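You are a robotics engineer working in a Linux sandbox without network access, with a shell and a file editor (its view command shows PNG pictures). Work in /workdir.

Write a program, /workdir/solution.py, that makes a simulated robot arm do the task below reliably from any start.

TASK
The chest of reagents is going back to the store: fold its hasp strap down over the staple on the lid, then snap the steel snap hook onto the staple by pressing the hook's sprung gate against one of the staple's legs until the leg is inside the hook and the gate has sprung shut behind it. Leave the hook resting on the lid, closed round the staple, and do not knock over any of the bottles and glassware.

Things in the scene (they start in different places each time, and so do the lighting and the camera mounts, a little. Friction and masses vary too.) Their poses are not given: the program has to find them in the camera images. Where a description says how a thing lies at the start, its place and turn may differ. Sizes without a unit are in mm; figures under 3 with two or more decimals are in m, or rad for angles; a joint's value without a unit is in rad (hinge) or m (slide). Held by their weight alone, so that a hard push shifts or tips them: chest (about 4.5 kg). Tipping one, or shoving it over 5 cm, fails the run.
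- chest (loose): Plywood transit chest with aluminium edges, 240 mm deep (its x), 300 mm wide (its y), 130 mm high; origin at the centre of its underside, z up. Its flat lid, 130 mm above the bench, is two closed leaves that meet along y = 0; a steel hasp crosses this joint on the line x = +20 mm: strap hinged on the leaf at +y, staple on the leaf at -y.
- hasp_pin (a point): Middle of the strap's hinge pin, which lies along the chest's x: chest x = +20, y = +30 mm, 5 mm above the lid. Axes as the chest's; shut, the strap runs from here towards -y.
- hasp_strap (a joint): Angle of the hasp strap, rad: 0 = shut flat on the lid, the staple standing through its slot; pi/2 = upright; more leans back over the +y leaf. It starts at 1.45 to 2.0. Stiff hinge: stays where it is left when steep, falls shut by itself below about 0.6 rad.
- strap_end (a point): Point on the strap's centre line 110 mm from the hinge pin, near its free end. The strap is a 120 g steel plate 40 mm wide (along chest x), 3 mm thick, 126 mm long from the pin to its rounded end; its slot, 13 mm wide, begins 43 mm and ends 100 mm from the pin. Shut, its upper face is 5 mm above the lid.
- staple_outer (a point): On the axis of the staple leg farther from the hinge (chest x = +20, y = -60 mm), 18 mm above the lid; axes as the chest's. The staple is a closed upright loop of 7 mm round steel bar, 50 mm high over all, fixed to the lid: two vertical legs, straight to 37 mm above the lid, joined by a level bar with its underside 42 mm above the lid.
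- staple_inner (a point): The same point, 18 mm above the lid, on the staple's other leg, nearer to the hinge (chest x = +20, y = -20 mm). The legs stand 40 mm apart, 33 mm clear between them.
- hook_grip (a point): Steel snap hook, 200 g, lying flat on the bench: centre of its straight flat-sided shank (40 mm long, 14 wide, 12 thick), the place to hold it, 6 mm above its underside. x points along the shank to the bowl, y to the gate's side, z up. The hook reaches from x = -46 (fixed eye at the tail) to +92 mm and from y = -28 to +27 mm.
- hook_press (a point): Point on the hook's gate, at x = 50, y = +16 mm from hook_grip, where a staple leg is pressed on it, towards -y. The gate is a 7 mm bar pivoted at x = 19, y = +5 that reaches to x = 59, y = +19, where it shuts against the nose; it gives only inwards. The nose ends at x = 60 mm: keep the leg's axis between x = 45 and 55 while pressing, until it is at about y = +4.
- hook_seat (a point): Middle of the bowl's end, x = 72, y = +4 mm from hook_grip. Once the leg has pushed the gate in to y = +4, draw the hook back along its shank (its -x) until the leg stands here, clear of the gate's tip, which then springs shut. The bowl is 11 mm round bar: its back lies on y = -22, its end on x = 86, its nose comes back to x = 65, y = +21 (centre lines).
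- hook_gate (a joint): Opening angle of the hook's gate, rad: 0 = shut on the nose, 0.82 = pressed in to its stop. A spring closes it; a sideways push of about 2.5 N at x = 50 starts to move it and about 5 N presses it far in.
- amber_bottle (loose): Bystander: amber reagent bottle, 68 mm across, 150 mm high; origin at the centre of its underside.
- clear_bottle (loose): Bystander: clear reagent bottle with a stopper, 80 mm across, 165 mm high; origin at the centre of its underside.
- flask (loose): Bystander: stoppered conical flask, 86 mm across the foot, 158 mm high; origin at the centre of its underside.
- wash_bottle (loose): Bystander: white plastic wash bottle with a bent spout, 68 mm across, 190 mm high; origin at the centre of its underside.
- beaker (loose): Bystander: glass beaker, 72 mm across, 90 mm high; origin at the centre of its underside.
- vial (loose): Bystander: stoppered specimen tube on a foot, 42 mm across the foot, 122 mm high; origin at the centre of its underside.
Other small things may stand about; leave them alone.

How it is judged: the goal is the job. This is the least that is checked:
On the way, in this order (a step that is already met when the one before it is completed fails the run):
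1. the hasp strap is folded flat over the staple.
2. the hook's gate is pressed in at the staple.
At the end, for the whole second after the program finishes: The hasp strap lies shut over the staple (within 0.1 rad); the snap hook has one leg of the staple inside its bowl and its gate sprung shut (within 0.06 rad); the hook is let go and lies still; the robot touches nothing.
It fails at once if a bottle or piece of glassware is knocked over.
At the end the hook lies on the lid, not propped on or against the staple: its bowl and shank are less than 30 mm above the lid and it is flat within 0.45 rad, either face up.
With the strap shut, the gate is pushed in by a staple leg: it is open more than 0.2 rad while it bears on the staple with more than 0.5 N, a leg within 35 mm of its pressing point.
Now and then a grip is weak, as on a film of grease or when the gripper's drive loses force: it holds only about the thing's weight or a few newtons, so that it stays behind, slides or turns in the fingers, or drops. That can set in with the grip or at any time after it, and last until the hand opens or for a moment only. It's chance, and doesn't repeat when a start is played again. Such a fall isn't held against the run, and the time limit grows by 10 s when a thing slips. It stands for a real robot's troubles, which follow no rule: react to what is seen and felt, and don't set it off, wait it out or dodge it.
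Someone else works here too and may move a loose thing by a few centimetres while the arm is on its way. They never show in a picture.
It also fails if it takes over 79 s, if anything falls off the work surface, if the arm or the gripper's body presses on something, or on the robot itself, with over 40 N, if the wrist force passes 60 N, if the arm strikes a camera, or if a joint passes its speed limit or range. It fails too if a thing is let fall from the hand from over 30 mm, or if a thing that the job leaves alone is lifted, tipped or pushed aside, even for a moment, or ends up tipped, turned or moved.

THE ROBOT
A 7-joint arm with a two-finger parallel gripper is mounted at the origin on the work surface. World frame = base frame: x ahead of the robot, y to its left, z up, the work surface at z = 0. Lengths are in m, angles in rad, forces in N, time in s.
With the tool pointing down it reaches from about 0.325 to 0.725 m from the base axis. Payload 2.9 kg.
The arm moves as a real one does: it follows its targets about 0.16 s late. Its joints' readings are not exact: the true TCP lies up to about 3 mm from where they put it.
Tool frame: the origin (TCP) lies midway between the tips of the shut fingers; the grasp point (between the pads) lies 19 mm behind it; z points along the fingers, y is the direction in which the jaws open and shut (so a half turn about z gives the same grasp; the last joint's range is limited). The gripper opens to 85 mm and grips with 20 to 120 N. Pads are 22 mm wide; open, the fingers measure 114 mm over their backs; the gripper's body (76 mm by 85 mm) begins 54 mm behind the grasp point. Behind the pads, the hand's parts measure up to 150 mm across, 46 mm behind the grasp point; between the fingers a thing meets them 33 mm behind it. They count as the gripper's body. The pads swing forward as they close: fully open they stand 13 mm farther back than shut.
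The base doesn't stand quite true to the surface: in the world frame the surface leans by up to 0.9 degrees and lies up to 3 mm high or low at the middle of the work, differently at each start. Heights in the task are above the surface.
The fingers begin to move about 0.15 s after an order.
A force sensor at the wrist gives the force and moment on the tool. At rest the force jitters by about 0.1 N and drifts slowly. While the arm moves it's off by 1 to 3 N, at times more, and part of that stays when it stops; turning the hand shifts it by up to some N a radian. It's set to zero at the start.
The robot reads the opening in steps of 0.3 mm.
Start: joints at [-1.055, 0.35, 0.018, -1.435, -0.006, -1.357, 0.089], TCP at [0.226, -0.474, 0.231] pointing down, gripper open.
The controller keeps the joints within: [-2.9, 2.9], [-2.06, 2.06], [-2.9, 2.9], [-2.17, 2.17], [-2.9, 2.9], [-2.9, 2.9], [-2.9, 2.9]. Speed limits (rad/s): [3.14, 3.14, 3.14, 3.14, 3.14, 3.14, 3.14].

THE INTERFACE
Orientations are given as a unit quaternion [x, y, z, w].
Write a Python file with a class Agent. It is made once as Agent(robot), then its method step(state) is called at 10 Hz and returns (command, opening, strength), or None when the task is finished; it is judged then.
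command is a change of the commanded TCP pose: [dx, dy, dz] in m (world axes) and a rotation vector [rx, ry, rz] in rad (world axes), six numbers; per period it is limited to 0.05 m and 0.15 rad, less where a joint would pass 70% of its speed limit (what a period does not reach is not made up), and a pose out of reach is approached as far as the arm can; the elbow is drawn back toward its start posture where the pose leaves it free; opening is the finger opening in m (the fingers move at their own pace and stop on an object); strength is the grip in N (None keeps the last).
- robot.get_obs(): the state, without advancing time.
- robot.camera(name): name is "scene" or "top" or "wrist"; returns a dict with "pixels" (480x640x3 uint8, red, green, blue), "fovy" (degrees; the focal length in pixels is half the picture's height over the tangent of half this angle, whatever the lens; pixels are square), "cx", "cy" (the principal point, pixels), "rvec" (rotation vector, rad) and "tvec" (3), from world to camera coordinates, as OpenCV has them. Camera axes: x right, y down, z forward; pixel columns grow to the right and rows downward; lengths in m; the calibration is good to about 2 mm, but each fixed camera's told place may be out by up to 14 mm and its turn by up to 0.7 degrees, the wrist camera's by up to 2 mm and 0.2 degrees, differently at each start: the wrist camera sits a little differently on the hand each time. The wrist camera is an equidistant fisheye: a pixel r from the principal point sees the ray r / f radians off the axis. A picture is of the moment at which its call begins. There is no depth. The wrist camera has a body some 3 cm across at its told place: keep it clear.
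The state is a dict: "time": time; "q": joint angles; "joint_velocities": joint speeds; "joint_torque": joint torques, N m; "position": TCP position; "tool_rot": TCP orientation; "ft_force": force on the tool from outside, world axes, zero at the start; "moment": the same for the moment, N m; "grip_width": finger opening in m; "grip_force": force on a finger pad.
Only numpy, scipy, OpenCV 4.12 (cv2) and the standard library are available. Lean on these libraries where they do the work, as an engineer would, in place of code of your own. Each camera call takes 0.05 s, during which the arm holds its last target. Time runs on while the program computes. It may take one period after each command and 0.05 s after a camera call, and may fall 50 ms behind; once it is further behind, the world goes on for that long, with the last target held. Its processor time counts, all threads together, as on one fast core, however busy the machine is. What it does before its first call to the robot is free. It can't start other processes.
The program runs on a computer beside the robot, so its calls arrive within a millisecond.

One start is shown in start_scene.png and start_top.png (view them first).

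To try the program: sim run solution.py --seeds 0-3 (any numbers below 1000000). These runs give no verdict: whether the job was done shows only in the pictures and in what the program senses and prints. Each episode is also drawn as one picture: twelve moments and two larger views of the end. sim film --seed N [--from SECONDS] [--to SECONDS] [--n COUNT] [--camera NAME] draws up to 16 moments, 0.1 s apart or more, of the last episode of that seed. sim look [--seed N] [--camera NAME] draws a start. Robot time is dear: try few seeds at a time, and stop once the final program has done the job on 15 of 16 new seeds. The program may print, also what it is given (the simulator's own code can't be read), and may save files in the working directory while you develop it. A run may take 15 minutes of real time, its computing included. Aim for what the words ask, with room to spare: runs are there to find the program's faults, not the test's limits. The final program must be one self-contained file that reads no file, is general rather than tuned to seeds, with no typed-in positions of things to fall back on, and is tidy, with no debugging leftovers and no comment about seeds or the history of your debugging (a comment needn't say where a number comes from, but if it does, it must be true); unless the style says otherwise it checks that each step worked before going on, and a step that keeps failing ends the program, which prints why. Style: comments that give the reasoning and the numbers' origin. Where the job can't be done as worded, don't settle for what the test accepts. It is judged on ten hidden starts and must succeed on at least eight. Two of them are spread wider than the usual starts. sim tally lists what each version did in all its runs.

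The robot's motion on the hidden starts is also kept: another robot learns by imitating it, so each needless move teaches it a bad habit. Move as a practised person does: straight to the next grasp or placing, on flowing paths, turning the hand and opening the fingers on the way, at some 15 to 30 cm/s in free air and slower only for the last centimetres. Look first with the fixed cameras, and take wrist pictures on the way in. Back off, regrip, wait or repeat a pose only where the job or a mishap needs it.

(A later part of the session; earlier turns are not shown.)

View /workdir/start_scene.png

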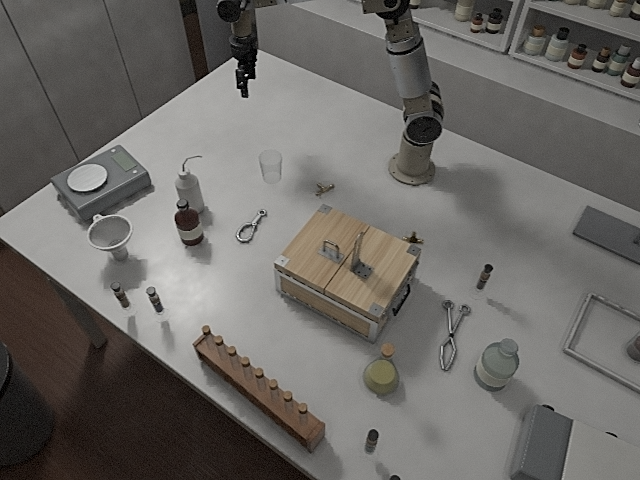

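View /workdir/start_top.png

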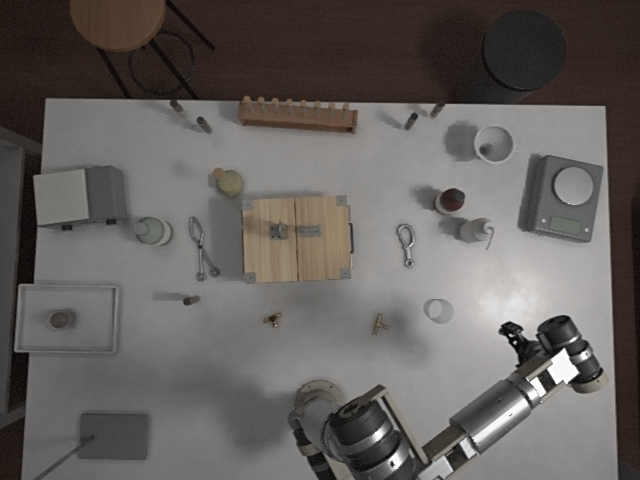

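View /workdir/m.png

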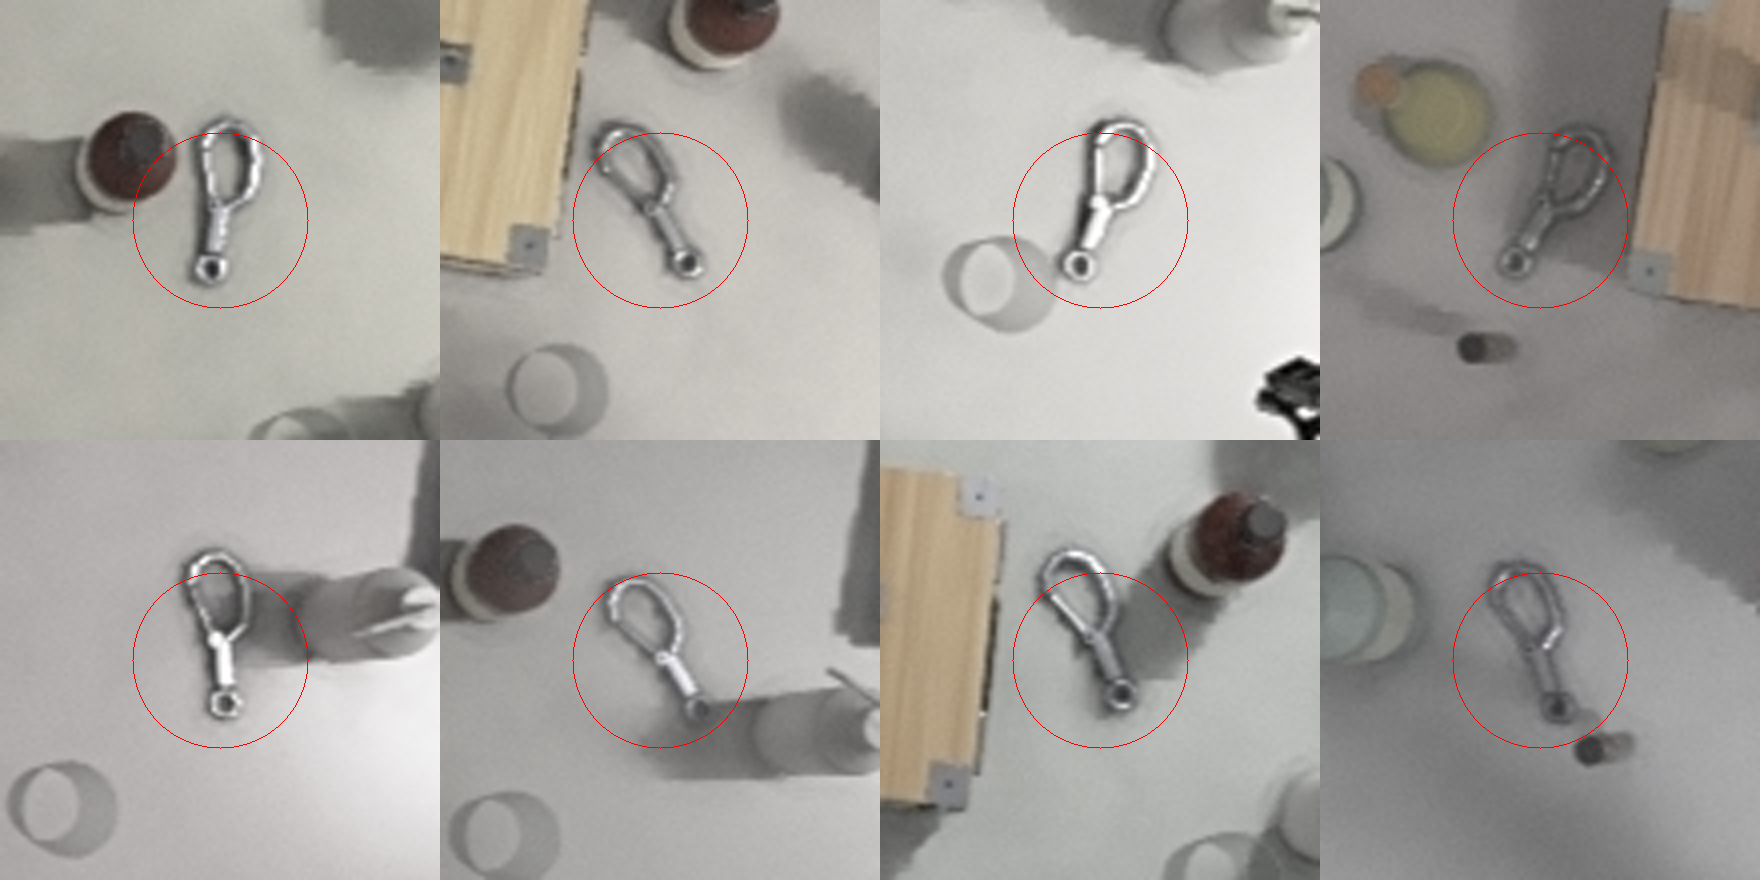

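```bash
cd /workdir; cat > ex.py <<'E'
import pickle,numpy as np,cv2
from scipy.spatial.transform import Rotation as R
def down(y): return R.from_euler('z',y)*R.from_euler('x',np.pi)
def back(c,u,v,z):
    Rc=cv2.Rodrigues(np.array(c['rvec']))[0];p=-Rc.T@np.array(c['tvec']);f=240/np.tan(np.radians(c['fovy']/2))
    d=Rc.T@[(u-c['cx'])/f,(v-c['cy'])/f,1];return p+d*(z-p[2])/d[2]
class Agent:
    def __init__(s,r): s.r=r;s.g=None;s.log=[];s.pics=[]
    def step(s,st):
        s.st=st
        if s.g is None: s.g=s.run();s.p=np.array(st['position']);s.R=R.from_quat(st['tool_rot']);s.o=.085
        c=next(s.g,None); s.log.append((st,s.p.copy(),s.R.as_quat()))
        if c is None: pickle.dump((s.log,s.pics),open('d/ex.pkl','wb'))
        return c
    def pic(s,n='wrist'):
        st=s.r.get_obs();c=s.r.camera(n);s.pics.append((n,c,st));return c
    def go(s,p,yaw,T,every=0,wait=6):
        p0=s.p.copy();R0=s.R;rv=(down(yaw)*R0.inv()).as_rotvec();n=int(T*10)
        for i in range(1,n+1+wait):
            u=min(i/n,1);u=u*u*(3-2*u);q=p0+(np.array(p)-p0)*u;Q=R.from_rotvec(rv*u)*R0
            if every and i%every==0: s.pic()
            d=np.r_[q-s.p,(Q*s.R.inv()).as_rotvec()];s.p=q;s.R=Q
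            yield d,s.o,40
        s.pic()
    def run(s):
        c=s.pic('top');s.pic('scene')
        a=back(c,265,164,.13);b=back(c,361,201,.13);d=back(c,330,279,.13);e=back(c,234,241,.13)
        C=(a+b+d+e)/4;x=a+b-d-e;yaw=np.arctan2(x[1],x[0]);W=lambda *v:C+R.from_euler('z',yaw).apply(v)
        H=back(c,188,246,.006);print(C,yaw,H)
        s.o=0
        yield from s.go(W(-.04,-.1,.17),yaw,2,4)
        yield from s.go(W(-.04,.02,.17),yaw,1)
        yield from s.go(W(.02,.11,.16),yaw,1)
        yield from s.go(W(.02,.11,.11),yaw,.6)
        for th in (1.7,1.3,.9,.7,.55):
            yield from s.go(W(.02,.03+.008-.112*np.cos(th),.006+.112*np.sin(th)),yaw,.6,wait=2)
        yield from s.go(W(-.03,-.06,.10),yaw,1)
        yield from s.go(W(-.03,-.11,.02),yaw,1)
        yield from s.go(W(-.03,-.11,.12),yaw,.8)
        s.o=.035
        yield from s.go(H+[0,0,.22],.25,2,4)
        yield from s.go(H+[0,0,.11],.25,1)
        yield from s.go(H+[0,0,.025],.25,1)
E
sim run ex.py --seeds 0; python3 -c "
import pickle,cv2,numpy as np
np.set_printoptions(precision=1,suppress=True,linewidth=200)
from scipy.spatial.transform import Rotation as R
L,P=pickle.load(open('d/ex.pkl','rb'))
for st,p,q in L: print('%.2f'%st['time'],p*1e3,(st['position']-p)*1e3,(R.from_quat(st['tool_rot'])*R.from_quat(q).inv()).as_rotvec()*1e3,st['ft_force'],round(st['grip_width']*1e3,1),round(st['grip_force']))
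I=[c['pixels'][:,:,::-1] for n,c,s in P[2:]];print(len(I));I+=[I[0]*0]*(-len(I)%5)
cv2.imwrite('m.png',cv2.resize(np.vstack([np.hstack(I[i:i+5]) for i in range(0,len(I),5)]),None,fx=.6,fy=.6,interpolation=cv2.INTER_AREA))"
```

View /workdir/m.png

```text
seed 0: ran (24.15 s)
  peaks (forces smoothed over 0.04 s; joint_speed as a share of its limit): {'wrist_N': 3.77, 'joint_speed': 0.22}
  printed:
    [0.57498912 0.04907545 0.13      ] -0.38778205178847236 [0.51591795 0.4007756  0.006     ]
seed 0 drawn, picture: /workdir/pics/film_7_0.png
1 run
0.00 [ 233.1 -468.3  231.3] [-1.9 -3.2 -0.5] [ 0.  -0.  -5.3] [0. 0. 0.] 85.5 0
0.20 [ 238.7 -459.1  232.7] [ -7.5 -12.4  -1.6] [ -0.4  -0.4 -20.5] [-0.2  0.1 -0.2] 85.5 0
0.30 [ 247.5 -444.6  235. ] [-16.1 -26.8  -1.8] [ -3.8  -2.4 -43.9] [ 0.2 -0.3  0.2] 79.9 0
0.40 [ 259.2 -425.4  238. ] [-29.6 -42.1  -3.2] [ -6.3   0.4 -75.4] [-0.4 -1.4  0.1] 66.2 0
0.55 [ 273.2 -402.3  241.6] [-36.5 -49.2  -5.1] [ -3.5   4.9 -90.1] [-0.6 -0.3 -1.1] 44.0 0
0.65 [ 289.3 -375.8  245.7] [-39.7 -59.4  -7.7] [  -2.3    3.6 -101.4] [-0.7  0.4 -0.1] 28.2 0
0.75 [ 307.  -346.7  250.3] [-42.3 -67.4  -9.1] [  -2.3    1.6 -111.3] [-1.4 -0.8  0.4] 12.2 0
0.85 [ 325.9 -315.5  255.1] [-46.5 -75.3 -10. ] [  -4.3    0.4 -123.8] [-0.4 -1.3  0. ] 0.3 0
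1.00 [ 345.6 -283.1  260.2] [-40.5 -69.8  -9.3] [  -5.    -2.7 -108.9] [ 1.1  0.9 -0.7] 0.0 0
1.10 [ 365.7 -249.9  265.4] [-49.5 -81.5 -10.6] [  -6.    -2.6 -134.3] [ 0.2 -0.1 -0.2] 0.0 0
1.20 [ 385.8 -216.8  270.6] [-54.4 -87.  -11. ] [  -6.3   -0.7 -147.7] [ 0.6  0.8 -0.6] 0.0 0
1.30 [ 405.5 -184.4  275.6] [-52.7 -86.  -11.1] [  -5.1   -2.4 -144.3] [-1.5 -0.3 -0.4] 0.0 0
1.45 [ 424.4 -153.2  280.5] [-42.6 -71.   -9.7] [  -6.    -6.6 -113.5] [ 0.7 -1.2  0.6] 0.0 0
1.55 [ 442.  -124.1  285. ] [-50.9 -77.  -12.5] [  -4.1    3.3 -131.7] [-0.6  0.7 -0.3] 0.0 0
1.65 [458.1 -97.6 289.2] [-50.6 -75.5 -11. ] [  -5.8    2.4 -130.8] [0.2 0.8 0.8] 0.0 0
1.75 [472.2 -74.5 292.8] [-45.6 -66.   -8.7] [  -7.3   -0.8 -112.4] [-0.3  0.7 -0.4] 0.0 0
1.90 [483.8 -55.3 295.8] [-35.1 -47.4  -6. ] [ -7.   -5.1 -79.8] [-0.1 -0.4 -0.1] 0.0 0
2.00 [492.6 -40.8 298.1] [-33.4 -45.2  -5. ] [ -8.1  -4.2 -78.6] [-0.5 -0.2  0. ] 0.0 0
2.10 [498.2 -31.6 299.5] [-27.6 -35.8  -3.5] [ -8.   -4.2 -63.4] [-0.5  0.1  0.4] 0.0 0
2.20 [500.1 -28.4 300. ] [-19.5 -19.9  -1.5] [ -7.2  -4.5 -35.7] [-1.  -0.   0.1] 0.0 0
2.35 [500.1 -28.4 300. ] [-10.1  -5.2   0.5] [-6.6 -2.8 -9.8] [-0.1 -0.1 -0.4] 0.0 0
2.45 [500.1 -28.4 300. ] [-7.2 -1.8  0.7] [-6.  -0.9 -4.2] [-0.3  0.6 -0.3] 0.0 0
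2.55 [500.1 -28.4 300. ] [-5.8 -0.8  0.7] [-6.1  0.3 -2.8] [-0.2  0.2 -0.3] 0.0 0
2.65 [500.1 -28.4 300. ] [-5.5 -2.1  0.6] [-7.7  1.1 -4.9] [-0.   0.  -0.2] 0.0 0
2.80 [500.1 -28.4 300. ] [-5.4 -4.2  0.7] [-10.3   1.5  -7.1] [-0.1  0.  -0.4] 0.0 0
2.90 [500.1 -28.4 300. ] [-5.4 -4.5  0.6] [-9.6  1.8 -8.1] [-0.2 -0.1 -0.2] 0.0 0
3.00 [501.4 -25.3 300. ] [-6.7 -7.2  0.6] [-8.5  2.  -8. ] [-0.3 -0.3 -0.2] 0.0 0
3.15 [504.9 -16.8 300. ] [ -9.9 -14.5   0.5] [-7.5  2.1 -6.9] [-0.1 -0.1 -0.5] 0.0 0
3.25 [509.9  -4.4 300. ] [-14.2 -25.5   0.6] [-7.7  2.3 -8.6] [-0.3 -0.8 -0. ] 0.0 0
3.35 [516.1  10.7 300. ] [-18.  -36.9   0.6] [ -6.6   2.5 -14.6] [-0.7 -0.7  0. ] 0.0 0
3.45 [522.8  27.2 300. ] [-20.8 -42.6   0.4] [ -4.4   4.1 -14.8] [-0.9 -0.2  0.5] 0.0 0
3.55 [529.5  43.6 300. ] [-21.9 -43.9   0.3] [ -3.    3.8 -12.3] [-0.2 -0.6 -0.8] 0.0 0
3.65 [535.7  58.7 300. ] [-21.7 -43.1   0.3] [ -3.4   3.7 -10.5] [-0.8  0.  -0.6] 0.0 0
3.75 [540.8  71.2 300. ] [-20.3 -38.9   0.3] [-3.5  3.8 -9.1] [-0.4  0.1 -0.4] 0.0 0
3.85 [544.3  79.6 300. ] [-17.7 -30.5   0.3] [-3.9  3.7 -5.7] [ 0.2 -0.2  0.1] 0.0 0
3.95 [545.5  82.7 300. ] [-13.5 -16.6   0.3] [-2.9  3.   2.8] [-0.2  0.4 -0.4] 0.0 0
4.05 [545.5  82.7 300. ] [-9.1 -6.2  0.3] [-2.4  1.7  4.3] [-0.2  0.   0. ] 0.0 0
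4.15 [545.5  82.7 300. ] [-6.9 -1.3  0.3] [-2.8  1.9  3. ] [-0.2  0.9 -0.3] 0.0 0
4.25 [545.5  82.7 300. ] [-5.8 -1.4  0.5] [-4.9  1.8 -1.1] [-0.1 -0.   0. ] 0.0 0
4.35 [545.5  82.7 300. ] [-5.3 -2.4  0.6] [-7.4  1.3 -4.1] [-0.3 -0.1 -0.5] 0.0 0
4.45 [545.5  82.7 300. ] [-4.9 -3.5  0.8] [-9.8  0.7 -5.8] [-0.2  0.2 -0.5] 0.0 0
4.55 [545.5  82.7 300. ] [-5.  -3.3  0.7] [-8.9  1.  -6.1] [-0.2  0.3 -0.2] 0.0 0
4.65 [548.   84.4 299.7] [-7.6 -4.7  0.9] [-7.9  1.4 -6. ] [-0.3  0.1 -0.2] 0.0 0
4.80 [554.8  89.  299. ] [-14.2  -8.8   1.7] [-7.1  1.7 -5.9] [-0.6 -0.1 -0.3] 0.0 0
4.90 [564.9  95.8 297.8] [-22.5 -14.3   2.7] [-6.9  2.4 -5. ] [-0.5 -0.3  0. ] 0.0 0
5.00 [577.1 104.1 296.5] [-30.4 -18.6   3.4] [-5.1  5.2 -5.1] [-0.5 -0.6 -0. ] 0.0 0
5.10 [590.3 113.  295. ] [-35.5 -21.4   3.7] [-2.3  5.5 -5.9] [-1.3  0.3 -0.7] 0.0 0
5.20 [603.6 122.  293.5] [-37.9 -24.8   4.1] [-3.8  5.5 -8.4] [-0.5 -0.9 -0.5] 0.0 0
5.30 [615.8 130.2 292.2] [-37.8 -25.1   4. ] [-4.   5.6 -8.7] [ 0.1 -0.2 -0.5] 0.0 0
5.40 [625.8 137.  291. ] [-35.1 -22.9   3.6] [-4.2  5.7 -7.7] [-0.7  0.5 -0.9] 0.0 0
5.50 [632.6 141.6 290.3] [-29.6 -18.9   2.8] [-4.1  5.7 -7.1] [-0.7 -0.3 -0.1] 0.0 0
5.60 [635.1 143.3 290. ] [-20.8 -13.1   1.7] [-3.4  3.9 -6.9] [-0.5  0.4  0.2] 0.0 0
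5.70 [635.1 143.3 290. ] [-12.6  -7.5   0.5] [-3.   3.1 -6.8] [-0.  0. -0.] 0.0 0
5.80 [635.1 143.3 290. ] [-8.1 -4.5 -0.1] [-3.9  3.3 -6.8] [ 0.   0.3 -0.2] 0.0 0
5.90 [635.1 143.3 290. ] [-6.3 -2.7  0.1] [-4.1  2.7 -5.5] [-0.2 -0.2  0.1] 0.0 0
6.00 [635.1 143.3 290. ] [-5.8 -1.1  0.4] [-3.7  2.3 -3.9] [-0.1  0.5  0. ] 0.0 0
6.10 [635.1 143.3 290. ] [-5.4 -1.9  0.7] [-5.8  1.5 -5. ] [-0.2  0.4 -0.1] 0.0 0
6.20 [635.1 143.3 290. ] [-5.  -2.8  0.8] [-8.2  0.8 -5.6] [-0.2  0.2 -0.1] 0.0 0
6.30 [635.1 143.3 286.3] [-5.  -3.2  4.5] [-8.8  0.8 -6. ] [-0.3 -0.  -0.2] 0.0 0
6.45 [635.1 143.3 277. ] [-5.3 -2.9 13.4] [-7.6  1.9 -5.8] [-0.3  0.3 -0.2] 0.0 0
6.55 [635.1 143.3 265. ] [-4.6 -2.9 24.9] [-6.2 -0.9 -6.7] [-0.7 -0.3  1.1] 0.0 0
6.65 [635.1 143.3 253. ] [-4.4 -2.6 28.9] [-5.9  0.2 -6.3] [ 0.1 -0.   0.1] 0.0 0
6.75 [635.1 143.3 243.7] [-4.7 -2.3 27.2] [-6.2  2.  -5.7] [-0.4 -0.   0.1] 0.0 0
6.85 [635.1 143.3 240. ] [-4.9 -2.3 19.5] [-6.5  3.  -5.5] [0.3 0.1 0.2] 0.0 0
6.95 [635.1 143.3 240. ] [-5.2 -2.3 10.1] [-6.4  3.  -5.4] [-0.6  0.1 -0.1] 0.0 0
7.05 [635.1 143.3 240. ] [-5.3 -2.4  4.6] [-6.3  2.3 -5.4] [-0.4 -0.2 -0.3] 0.0 0
7.15 [635.1 143.3 240. ] [-5.3 -2.4  2.5] [-6.1  1.5 -5.5] [-0.4  0.3  0.1] 0.0 0
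7.25 [635.1 143.3 240. ] [-5.3 -2.4  1.8] [-6.   0.9 -5.5] [-0.3  0.3 -0.2] 0.0 0
7.35 [635.1 143.3 240. ] [-5.2 -2.4  1.6] [-5.9  0.6 -5.5] [-0.   0.3  0.3] 0.0 0
7.45 [635.1 143.3 240. ] [-5.3 -2.4  1. ] [-6.1  1.5 -5.5] [-0.2  0.2 -0.1] 0.0 0
7.55 [633.5 139.4 240.5] [-3.9  1.5  0.1] [-6.3  2.2 -5.4] [-0.   0.2 -0. ] 0.0 0
7.70 [629.5 129.5 241.8] [ 0.1 11.2 -1.6] [-6.   2.6 -5. ] [-0.1  0.5 -0.1] 0.0 0
7.80 [624.2 116.7 243.5] [ 4.4 22.5 -5.6] [-6.2  5.4 -2.7] [0.4 1.1 0.1] 0.0 0
7.90 [619.  103.9 245.2] [ 6.2 29.  -8.5] [-6.8  9.6 -1.1] [-0.1  1.3 -0.1] 0.0 0
8.00 [614.9  94.  246.5] [ 6.3 27.2 -6.4] [-7.1  6.6 -2.8] [-0.7  0.1  0.1] 0.0 0
8.10 [613.3  90.1 247.1] [ 3.3 18.4 -3.6] [-7.1  4.1 -4.7] [-0.2  0.1  0.4] 0.0 0
8.20 [613.3  90.1 247.1] [-0.7  7.2 -1.2] [-6.8  2.6 -6.8] [-1.   0.1  0.3] 0.0 0
8.30 [613.3  90.1 247.1] [-3.  -1.5  0. ] [ -6.5   2.  -10.9] [-0.2 -0.3  0.2] 0.0 0
8.40 [612.1  87.  246.8] [-2.7 -4.7  0.6] [ -8.7   1.9 -16.4] [-0.4 -1.1  0.1] 0.0 0
8.55 [609.   79.4 246.3] [-0.8  6.6  1. ] [-5.8  2.8 -7.7] [ 0.  -0.1 -0.2] 0.0 0
8.65 [604.9  69.5 245.5] [ 1.4 20.   1.5] [-4.6  2.8  1.9] [-0.7  1.1 -0.4] 0.0 0
8.75 [600.9  59.6 244.7] [ 3.4 24.4  2. ] [-5.3  1.7  2.4] [0.4 0.6 0. ] 0.0 0
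8.85 [597.8  52.  244.2] [ 3.4 22.3  2.2] [-6.1  1.7 -0.3] [-0.7  0.5 -0.5] 0.0 0
8.95 [596.5  49.  243.9] [ 1.2 14.9  1.9] [-6.1  1.5 -3. ] [-1.2 -0.1 -0.5] -0.0 0
9.05 [596.5  49.  243.9] [-2.   6.1  1.3] [-6.4  1.7 -4.7] [-0.9 -0.4 -0. ] -0.0 0
9.15 [596.5  49.  243.9] [-3.9  0.   1. ] [-6.2  1.7 -7. ] [-0.2  0.3 -0.1] -0.0 0
9.25 [595.4  46.2 242.4] [-3.6 -0.3  2.2] [-6.2  2.  -8.5] [-0.4  0.2  0. ] -0.0 0
9.40 [592.7  39.4 238.7] [-1.3  6.3  5.6] [-6.3  1.9 -6.5] [-0.3  0.1  0.3] -0.0 0
9.50 [589.   30.6 233.8] [ 1.5 15.4  9.5] [-6.1  0.9  4. ] [0.4 0.5 3.1] 0.0 2
9.60 [585.4  21.8 229. ] [ 2.7 18.4 12.2] [-7.1  1.6  3. ] [ 0.3 -0.9  4.3] 0.0 2
9.70 [582.7  15.  225.2] [ 2.  16.6 12. ] [-7.8  3.5 -1. ] [-0.6 -0.9  3.5] 0.0 2
9.80 [581.5  12.2 223.7] [-0.3 10.2  8.3] [-6.4  4.6 -5.5] [-1.  -0.1  1.2] 0.0 1
9.90 [581.5  12.2 223.7] [-2.8  2.4  3.7] [-5.7  4.7 -8.5] [-0.9  0.3 -0.4] 0.0 0
10.00 [581.5  12.2 223.7] [-4.4 -3.5  1.5] [ -6.3   3.9 -11.4] [-0.4 -0.3 -0.5] 0.0 0
10.10 [581.1  11.1 222.6] [-4.6 -2.7  1.9] [-6.   3.1 -9.1] [-0.3  0.4  0. ] 0.0 0
10.25 [580.    8.4 219.7] [-3.7  2.2  4.4] [-5.9  2.3 -4. ] [-0.6  0.1  0.1] 0.0 0
10.35 [578.5   4.8 215.9] [-2.7  7.7  7.3] [-5.5  2.   1. ] [-0.4  0.4 -0. ] 0.0 0
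10.45 [577.1   1.2 212.2] [-2.   9.1  8.9] [-5.8  2.   0.7] [-0.4  0.6 -0.1] 0.0 0
10.55 [575.9  -1.5 209.3] [-2.1  7.8  8.7] [-6.1  2.1 -1.1] [-0.2  0.3  0.3] -0.0 0
10.65 [575.5  -2.6 208.2] [-3.   4.6  6.4] [-6.3  2.3 -3.2] [ 0.  -0.3  0.3] 0.0 0
10.75 [575.5  -2.6 208.2] [-4.2  0.9  3.5] [-6.4  2.4 -4.7] [-0.6 -0.3  0.2] 0.0 0
10.85 [575.5  -2.6 208.2] [-4.9 -1.3  1.7] [-6.3  2.4 -5.5] [-0.5 -0.1 -0.1] 0.0 0
10.95 [575.2  -3.3 207.1] [-4.9 -1.4  1.9] [-6.2  2.2 -5.7] [-0.3  0.1 -0.1] 0.0 0
11.10 [574.5  -5.  204.6] [-4.3 -0.   4. ] [-6.1  1.9 -5.5] [-0.3  0.  -0.1] 0.0 0
11.20 [573.6  -7.2 201.3] [-3.6  1.7  6.5] [-6.1  1.8 -5.2] [-0.5  0.4 -0.2] 0.0 0
11.30 [572.7  -9.3 198.1] [-3.2  2.6  8. ] [-6.1  1.7 -5.2] [-0.7 -0.1  0.1] 0.0 0
11.40 [572.  -11.  195.5] [-3.3  2.4  7.8] [-6.1  1.8 -5.4] [-0.4 -0.  -0.1] 0.0 0
11.50 [571.8 -11.7 194.5] [-3.9  1.   6. ] [-6.2  1.7 -5.6] [-0.4  0.1 -0.7] 0.0 0
11.60 [571.8 -11.7 194.5] [-4.6 -0.8  3.5] [-6.2  1.6 -5.8] [-0.5  0.1 -0. ] 0.0 0
11.70 [571.8 -11.7 194.5] [-5.  -1.8  2. ] [-6.2  1.4 -5.8] [-0.4 -0.1 -0.1] 0.0 0
11.80 [570.4 -11.2 195.5] [-3.9 -2.7  0.4] [-6.1  1.2 -5.7] [-0.1  0.1  0. ] 0.0 0
11.95 [566.9 -10.  198.2] [-0.5 -4.  -2.7] [-6.1  1.5 -5.5] [ 0.2  0.  -0.1] 0.0 0
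12.05 [561.6  -8.1 202.2] [ 3.7 -6.1 -7.1] [-6.   3.1 -6.1] [-0.2  0.1 -0.7] 0.0 0
12.15 [555.1  -5.9 207. ] [  8.   -8.5 -10. ] [-6.2  1.7 -7.5] [ 0.4 -0.1 -0.4] 0.0 0
12.25 [548.1  -3.4 212.3] [ 11.3  -9.8 -11.6] [-6.  -0.9 -8.5] [-0.1  0.5 -0.1] 0.0 0
12.35 [541.2  -1.  217.5] [ 12.3  -9.7 -12.2] [-6.  -0.2 -7.8] [ 0.   0.5 -0.2] 0.0 0
12.45 [534.7   1.3 222.3] [ 12.   -8.8 -11.9] [-6.1  0.3 -6.2] [-0.9  0.2  0.3] 0.0 0
12.55 [529.4   3.2 226.3] [ 10.5  -7.1 -10.7] [-5.8  0.6 -4.4] [-0.3  0.9  0.4] 0.0 0
12.65 [525.9   4.4 229. ] [ 7.5 -6.4 -8.5] [-6.1  0.8 -4.7] [-0.2  0.2  0.2] 0.0 0
12.75 [524.5   4.9 230. ] [ 3.1 -4.9 -5.2] [-6.1  1.  -4.7] [-0.9  0.1  0.5] 0.0 0
12.85 [524.5   4.9 230. ] [-1.2 -3.5 -2.1] [-6.1  1.1 -4.8] [-0.6  0.1  0.2] 0.0 0
12.95 [524.5   4.9 230. ] [-3.6 -2.8 -0.4] [-6.1  1.4 -5.1] [-0.4 -0.2  0.2] 0.0 0
13.05 [524.5   4.9 230. ] [-4.7 -2.5  0.2] [-6.2  1.8 -5.4] [-0.2 -0.1  0.1] 0.0 0
13.15 [524.5   4.9 230. ] [-5.1 -2.5  0.3] [-6.2  2.1 -5.6] [ 0.  -0.1  0. ] 0.0 0
13.25 [524.5   4.9 230. ] [-5.2 -2.5  0.3] [-6.2  2.3 -5.7] [-0.2 -0.   0.1] 0.0 0
13.35 [524.5   4.9 230. ] [-5.3 -2.5  0.4] [-6.2  2.3 -5.8] [-0.2 -0.1  0.1] 0.0 0
13.45 [524.    3.6 227.8] [-4.8 -1.2  2.6] [-6.2  2.4 -5.9] [-0.3  0.   0.1] 0.0 0
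13.60 [522.6   0.1 221.7] [-3.5  2.3  8.7] [-6.2  2.3 -6.3] [-0.1  0.1  0.3] 0.0 0
13.70 [520.4  -5.1 212.7] [-2.6  6.8 15.9] [-6.4  4.8 -5.2] [-0.4  0.   0.2] 0.0 0
13.80 [517.9 -11.4 201.8] [-0.7 11.5 22.6] [-6.1  2.9 -2.9] [-0.4 -0.   0.7] 0.0 0
13.90 [515.1 -18.3 190. ] [ 0.6 14.1 27.7] [-6.   1.1 -2.8] [-0.8  0.1  0.4] 0.0 0
14.00 [512.3 -25.1 178.2] [ 1.4 15.  31.1] [-6.  -1.4 -3.6] [-0.3  0.7  0.8] 0.0 0
14.10 [509.7 -31.4 167.3] [ 1.6 14.5 31.5] [-6.  -2.5 -4.5] [-0.6  0.5  1. ] 0.0 0
14.20 [507.6 -36.6 158.3] [ 1.  12.8 28.2] [-6.  -0.9 -5.2] [-0.4  0.3 -0. ] 0.0 0
14.30 [506.2 -40.1 152.2] [-0.2  9.7 22.5] [-6.1  0.6 -5.7] [-0.3  0.3 -0. ] 0.0 0
14.40 [505.6 -41.4 150. ] [-2.   5.4 14.8] [-6.1  1.7 -6. ] [-0.  -0.8 -0.3] 0.0 0
14.50 [505.6 -41.4 150. ] [-3.8  1.2  7.4] [-6.2  2.3 -6.2] [-0.3  0.4  0.1] 0.0 0
14.60 [505.6 -41.4 150. ] [-4.8 -1.2  3.1] [-6.2  2.4 -6.3] [-0.4  0.  -0.3] 0.0 0
14.70 [505.6 -41.4 150. ] [-5.1 -2.1  1.5] [-6.1  2.  -6. ] [-0.2  0.1 -0.3] 0.0 0
14.80 [505.6 -41.4 150. ] [-5.1 -2.2  1. ] [-6.1  1.8 -5.4] [-0.3  0.1 -0.1] 0.0 0
14.90 [505.6 -41.4 150. ] [-5.2 -2.   0.7] [-6.   1.8 -4.8] [-0.4  0.1 -0.1] 0.0 0
15.00 [505.6 -41.4 150. ] [-5.2 -2.   0.6] [-6.   1.9 -4.8] [-0.3  0.2 -0.2] 0.0 0
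15.10 [505.6 -41.4 154.3] [-5.2 -2.  -3.7] [-6.   2.  -4.7] [-0.3  0.3  0. ] 0.0 0
15.25 [505.6 -41.4 165.6] [ -5.3  -2.3 -15.1] [-6.2  1.9 -5.2] [-0.3  0.1  0.1] 0.0 0
15.35 [505.6 -41.4 181.6] [ -6.6  -2.5 -31. ] [-6.2  6.5 -5.7] [-0.4 -0.1 -0.9] 0.0 0
15.45 [505.6 -41.4 200. ] [ -8.2  -2.9 -42.8] [-6.1 13.4 -6.6] [-0.1  0.5 -0.5] 0.0 0
15.55 [505.6 -41.4 218.4] [ -6.9  -3.3 -46.5] [-5.8  9.5 -7.6] [-0.4 -0.6 -0.5] 0.0 0
15.65 [505.6 -41.4 234.4] [ -6.7  -3.8 -46. ] [-5.3  8.5 -9. ] [ 0.4 -1.  -0.5] 0.0 0
15.75 [505.6 -41.4 245.7] [ -6.4  -3.4 -39.9] [-4.3  7.7 -9.2] [ 0.4 -0.2 -0. ] 0.0 0
15.85 [505.6 -41.4 250. ] [ -6.2  -3.1 -27.9] [-3.3  7.  -9.4] [-0.2  0.2  0.2] 0.0 0
15.95 [505.6 -41.4 250. ] [ -6.1  -2.9 -15. ] [-2.5  6.5 -9.5] [-0.2  0.3  0.3] 0.0 0
16.05 [505.6 -41.4 250. ] [-5.9 -2.6 -6.6] [-3.3  5.2 -8.2] [-0.2 -0.3  0.5] 0.0 0
16.15 [505.6 -41.4 250. ] [-5.7 -2.5 -2.7] [-4.2  4.4 -7.1] [-0.2  0.1 -0.1] 0.0 0
16.25 [505.6 -41.4 250. ] [-5.7 -2.4 -1.1] [-4.9  3.8 -6.4] [-0.2 -0.1  0.1] 0.0 0
16.35 [505.6 -41.4 250. ] [-5.6 -2.4 -0.4] [-5.3  3.3 -6.1] [-0.5  0.   0.1] 0.0 0
16.45 [505.6 -41.4 250. ] [-5.5 -2.3  0. ] [-5.6  2.9 -5.8] [-0.5  0.  -0. ] 0.0 0
16.55 [505.7 -38.2 249.8] [-5.5 -5.5  0.4] [ -5.8   2.5 -10.2] [-0.4  0.2 -0. ] 0.0 0
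16.70 [505.9 -29.  249.3] [ -5.6 -14.6   1.1] [ -6.    2.2 -23.4] [-0.5  0.2 -0.1] 0.0 0
16.80 [506.2 -14.6 248.5] [ -5.7 -28.2   2.2] [ -6.2   1.5 -43.9] [-0.2  0.  -0.1] 5.9 0
16.90 [506.7   4.6 247.5] [ -5.6 -44.7   3.9] [ -6.7  -0.3 -70. ] [ 0.5 -0.5  0.3] 20.8 0
17.05 [507.2  27.7 246.3] [ -5.6 -51.3   4.9] [ -6.9  -0.3 -78.6] [ 0.1 -1.   0.5] 35.0 0
17.15 [507.8  54.1 244.8] [ -5.6 -58.6   4.6] [ -5.1   0.5 -87. ] [-0.7  0.6  0.6] 35.0 0
17.25 [508.5  83.2 243.2] [ -5.9 -67.4   4.7] [ -5.6   0.6 -99.4] [-0.4 -0.4  0.1] 35.0 0
17.35 [509.2 114.2 241.6] [ -6.3 -74.5   6.1] [  -5.7   -1.4 -109.3] [-0.3 -0.4 -0.5] 35.0 0
17.50 [510.  146.6 239.8] [ -9.2 -67.2   6.1] [ -4.7  -0.5 -95.6] [-0.9  2.7 -0.3] 35.0 0
17.60 [510.8 179.7 238. ] [ -9.4 -79.7   5.7] [  -7.4    1.4 -114.6] [-0.7  0.2 -1. ] 35.0 0
17.70 [511.5 212.7 236.2] [ -7.9 -89.2   6.1] [  -9.7   -1.  -130.9] [-1.5 -0.8 -0.1] 35.0 0
17.80 [512.3 245.1 234.4] [ -7.1 -89.1   6.2] [  -8.6   -2.7 -130.3] [ 0.  -0.7  0.8] 35.0 0
17.95 [513.  276.2 232.8] [ -9.5 -68.6   5.4] [ -2.2  -4.  -97.6] [-1.9  4.   1. ] 35.0 0
18.05 [513.7 305.3 231.2] [ -7.9 -75.3   5.8] [  -4.8   -4.9 -108.1] [-1.1 -0.4  0.3] 35.0 0
18.15 [514.3 331.7 229.8] [ -5.8 -76.9   5.7] [  -6.6   -6.  -112.4] [-1.5 -0.5 -0.5] 35.0 0
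18.25 [514.8 354.8 228.5] [ -5.  -72.1   5.5] [  -7.4   -6.9 -105.8] [-1.3 -0.9 -0.7] 35.0 0
18.40 [515.3 373.9 227.5] [ -9.1 -49.    4.4] [ -3.8  -5.2 -69.1] [-0.5  0.1  0.3] 35.0 0
18.50 [515.6 388.4 226.7] [ -9.6 -42.5   4.3] [ -3.1  -5.5 -59.6] [-0.8 -0.6 -0.2] 35.0 0
18.60 [515.8 397.6 226.2] [ -8.6 -34.1   3.8] [ -3.8  -6.  -48.3] [-1.2  0.5 -0.2] 35.0 0
18.70 [515.9 400.8 226. ] [ -9.4 -19.9   2.9] [ -3.1  -5.4 -28.6] [-0.1 -0.5 -0.3] 35.0 0
18.85 [515.9 400.8 226. ] [-9.  -5.8  2. ] [-3.6 -4.3 -8.3] [-0.6  0.2 -0.2] 35.0 0
18.95 [515.9 400.8 226. ] [-8.1 -2.   1.4] [-3.6 -3.1 -3.3] [-0.2  0.1 -0.3] 35.0 0
19.05 [515.9 400.8 226. ] [-7.  -1.1  1.1] [-5.  -3.4 -1.9] [-0.4 -0.3 -0. ] 35.0 0
19.15 [515.9 400.8 226. ] [-5.2 -2.5  1. ] [-7.9 -5.4 -3.6] [-0.5 -0.3  0.1] 35.0 0
19.30 [515.9 400.8 226. ] [-4.8 -2.8  0.7] [-7.5 -4.1 -5. ] [-0.7  0.1 -0.1] 35.0 0
19.40 [515.9 400.8 226. ] [-4.9 -2.8  0.7] [-7.  -3.4 -5.4] [-0.7 -0.1 -0.2] 35.0 0
19.50 [515.9 400.8 222.9] [-5.  -2.7  3.7] [-6.8 -2.8 -5.5] [-0.6  0.  -0.1] 35.0 0
19.65 [515.9 400.8 214.6] [-5.3 -2.6 11.7] [-6.9 -1.9 -5.5] [-0.5  0.3  0.1] 35.0 0
19.75 [515.9 400.8 202.2] [-5.  -2.6 23.2] [-6.5 -2.2 -6.1] [-1.  -0.3  0.3] 35.0 0
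19.85 [515.9 400.8 187.3] [-3.8 -1.6 32.9] [-3.  -5.8 -6.5] [-0.8 -0.4  0.2] 35.0 0
19.95 [515.9 400.8 171. ] [-4.4 -1.7 38. ] [-4.2 -4.1 -5.9] [-0.7 -0.7  0.5] 35.0 0
20.05 [515.9 400.8 154.7] [-4.7 -1.9 40.5] [-5.2 -3.1 -5.7] [-0.7 -0.5 -0.4] 35.0 0
20.15 [515.9 400.8 139.8] [-4.7 -1.8 40.3] [-5.5 -2.8 -5.6] [-0.3 -0.8  0.5] 35.0 0
20.25 [515.9 400.8 127.4] [-4.7 -1.9 36.9] [-5.6 -2.5 -5.6] [-0.7 -0.2 -0.2] 35.0 0
20.35 [515.9 400.8 119.1] [-4.8 -1.9 30.1] [-5.8 -2.2 -5.6] [-0.9 -0.3 -0.3] 35.0 0
20.45 [515.9 400.8 116. ] [-4.9 -2.  20. ] [-5.9 -2.  -5.5] [-0.7  0.3 -0.4] 35.0 0
20.55 [515.9 400.8 116. ] [-5.2 -2.2  9.9] [-6.3 -1.6 -5.5] [-0.5 -0.3 -0.5] 35.0 0
20.65 [515.9 400.8 116. ] [-5.2 -2.3  4.2] [-6.3 -1.6 -5.5] [-0.2 -0.2 -0.5] 35.0 0
20.75 [515.9 400.8 116. ] [-5.2 -2.3  2. ] [-6.  -2.2 -5.5] [-0.6 -0.  -0.1] 35.0 0
20.85 [515.9 400.8 116. ] [-5.2 -2.3  1.2] [-5.9 -2.3 -5.5] [-0.5 -0.1  0.3] 35.0 0
20.95 [515.9 400.8 116. ] [-5.3 -2.4  0.8] [-6.  -2.2 -5.4] [-0.6  0.   0.1] 35.0 0
21.05 [515.9 400.8 116. ] [-5.5 -2.5  0.5] [-6.5 -1.8 -5.4] [-0.6 -0.   0.1] 35.0 0
21.15 [515.9 400.8 113.6] [-5.7 -2.7  2.6] [-7.  -1.2 -5.4] [-0.4  0.1  0.1] 35.0 0
21.30 [515.9 400.8 107.2] [-5.9 -2.9  8.5] [-7.4 -0.7 -5.3] [-0.7  0.2  0.1] 35.0 0
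21.40 [515.9 400.8  97.6] [-5.2 -2.3 16.8] [-5.8 -2.4 -5.5] [-0.5  0.3  0.3] 35.0 0
21.50 [515.9 400.8  86.1] [-4.4 -1.8 24.4] [-4.4 -4.1 -5.7] [-0.4  0.1  0.1] 35.0 0
21.60 [515.9 400.8  73.5] [-4.7 -1.9 28.8] [-5.  -3.2 -5.6] [-0.3  0.2  0.3] 35.0 0
21.70 [515.9 400.8  60.9] [-5.  -2.1 30.9] [-5.6 -2.5 -5.5] [-0.8 -0.3  0.3] 35.0 0
21.80 [515.9 400.8  49.4] [-5.1 -2.2 30.7] [-5.9 -2.1 -5.5] [-0.4  0.2  0.2] 35.0 0
21.90 [515.9 400.8  39.8] [-5.2 -2.3 27.9] [-6.3 -1.8 -5.4] [-0.6 -0.   0.4] 35.0 0
22.00 [515.9 400.8  33.4] [-5.3 -2.3 22.7] [-6.4 -1.6 -5.4] [-0.7  0.2  0.3] 35.0 0
22.10 [515.9 400.8  31. ] [-5.4 -2.4 15. ] [-6.5 -1.5 -5.4] [-0.5 -0.5  0.3] 35.0 0
22.20 [515.9 400.8  31. ] [-5.4 -2.4  7.4] [-6.5 -1.4 -5.5] [-0.6  0.1 -0.7] 35.0 0
22.30 [515.9 400.8  31. ] [-5.4 -2.4  3.2] [-6.4 -1.6 -5.5] [-0.4  0.3 -0.3] 35.0 0
22.40 [515.9 400.8  31. ] [-5.3 -2.3  1.5] [-6.1 -2.  -5.4] [-0.5  0.2  0. ] 35.0 0
22.50 [515.9 400.8  31. ] [-5.2 -2.3  1. ] [-6.  -2.3 -5.4] [-0.4  0.1  0.1] 35.0 0
22.60 [515.9 400.8  31. ] [-5.3 -2.4  0.7] [-6.2 -2.1 -5.5] [-0.5  0.1  0.1] 35.0 0
22.70 [515.9 400.8  31. ] [-5.4 -2.5  0.5] [-6.4 -1.8 -5.4] [-0.4  0.1 -0. ] 35.0 0
22.80 [515.9 400.8  31. ] [-5.6 -2.7  0.3] [-6.7 -1.5 -5.4] [-0.3  0.1 -0.1] 35.0 0
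27
```

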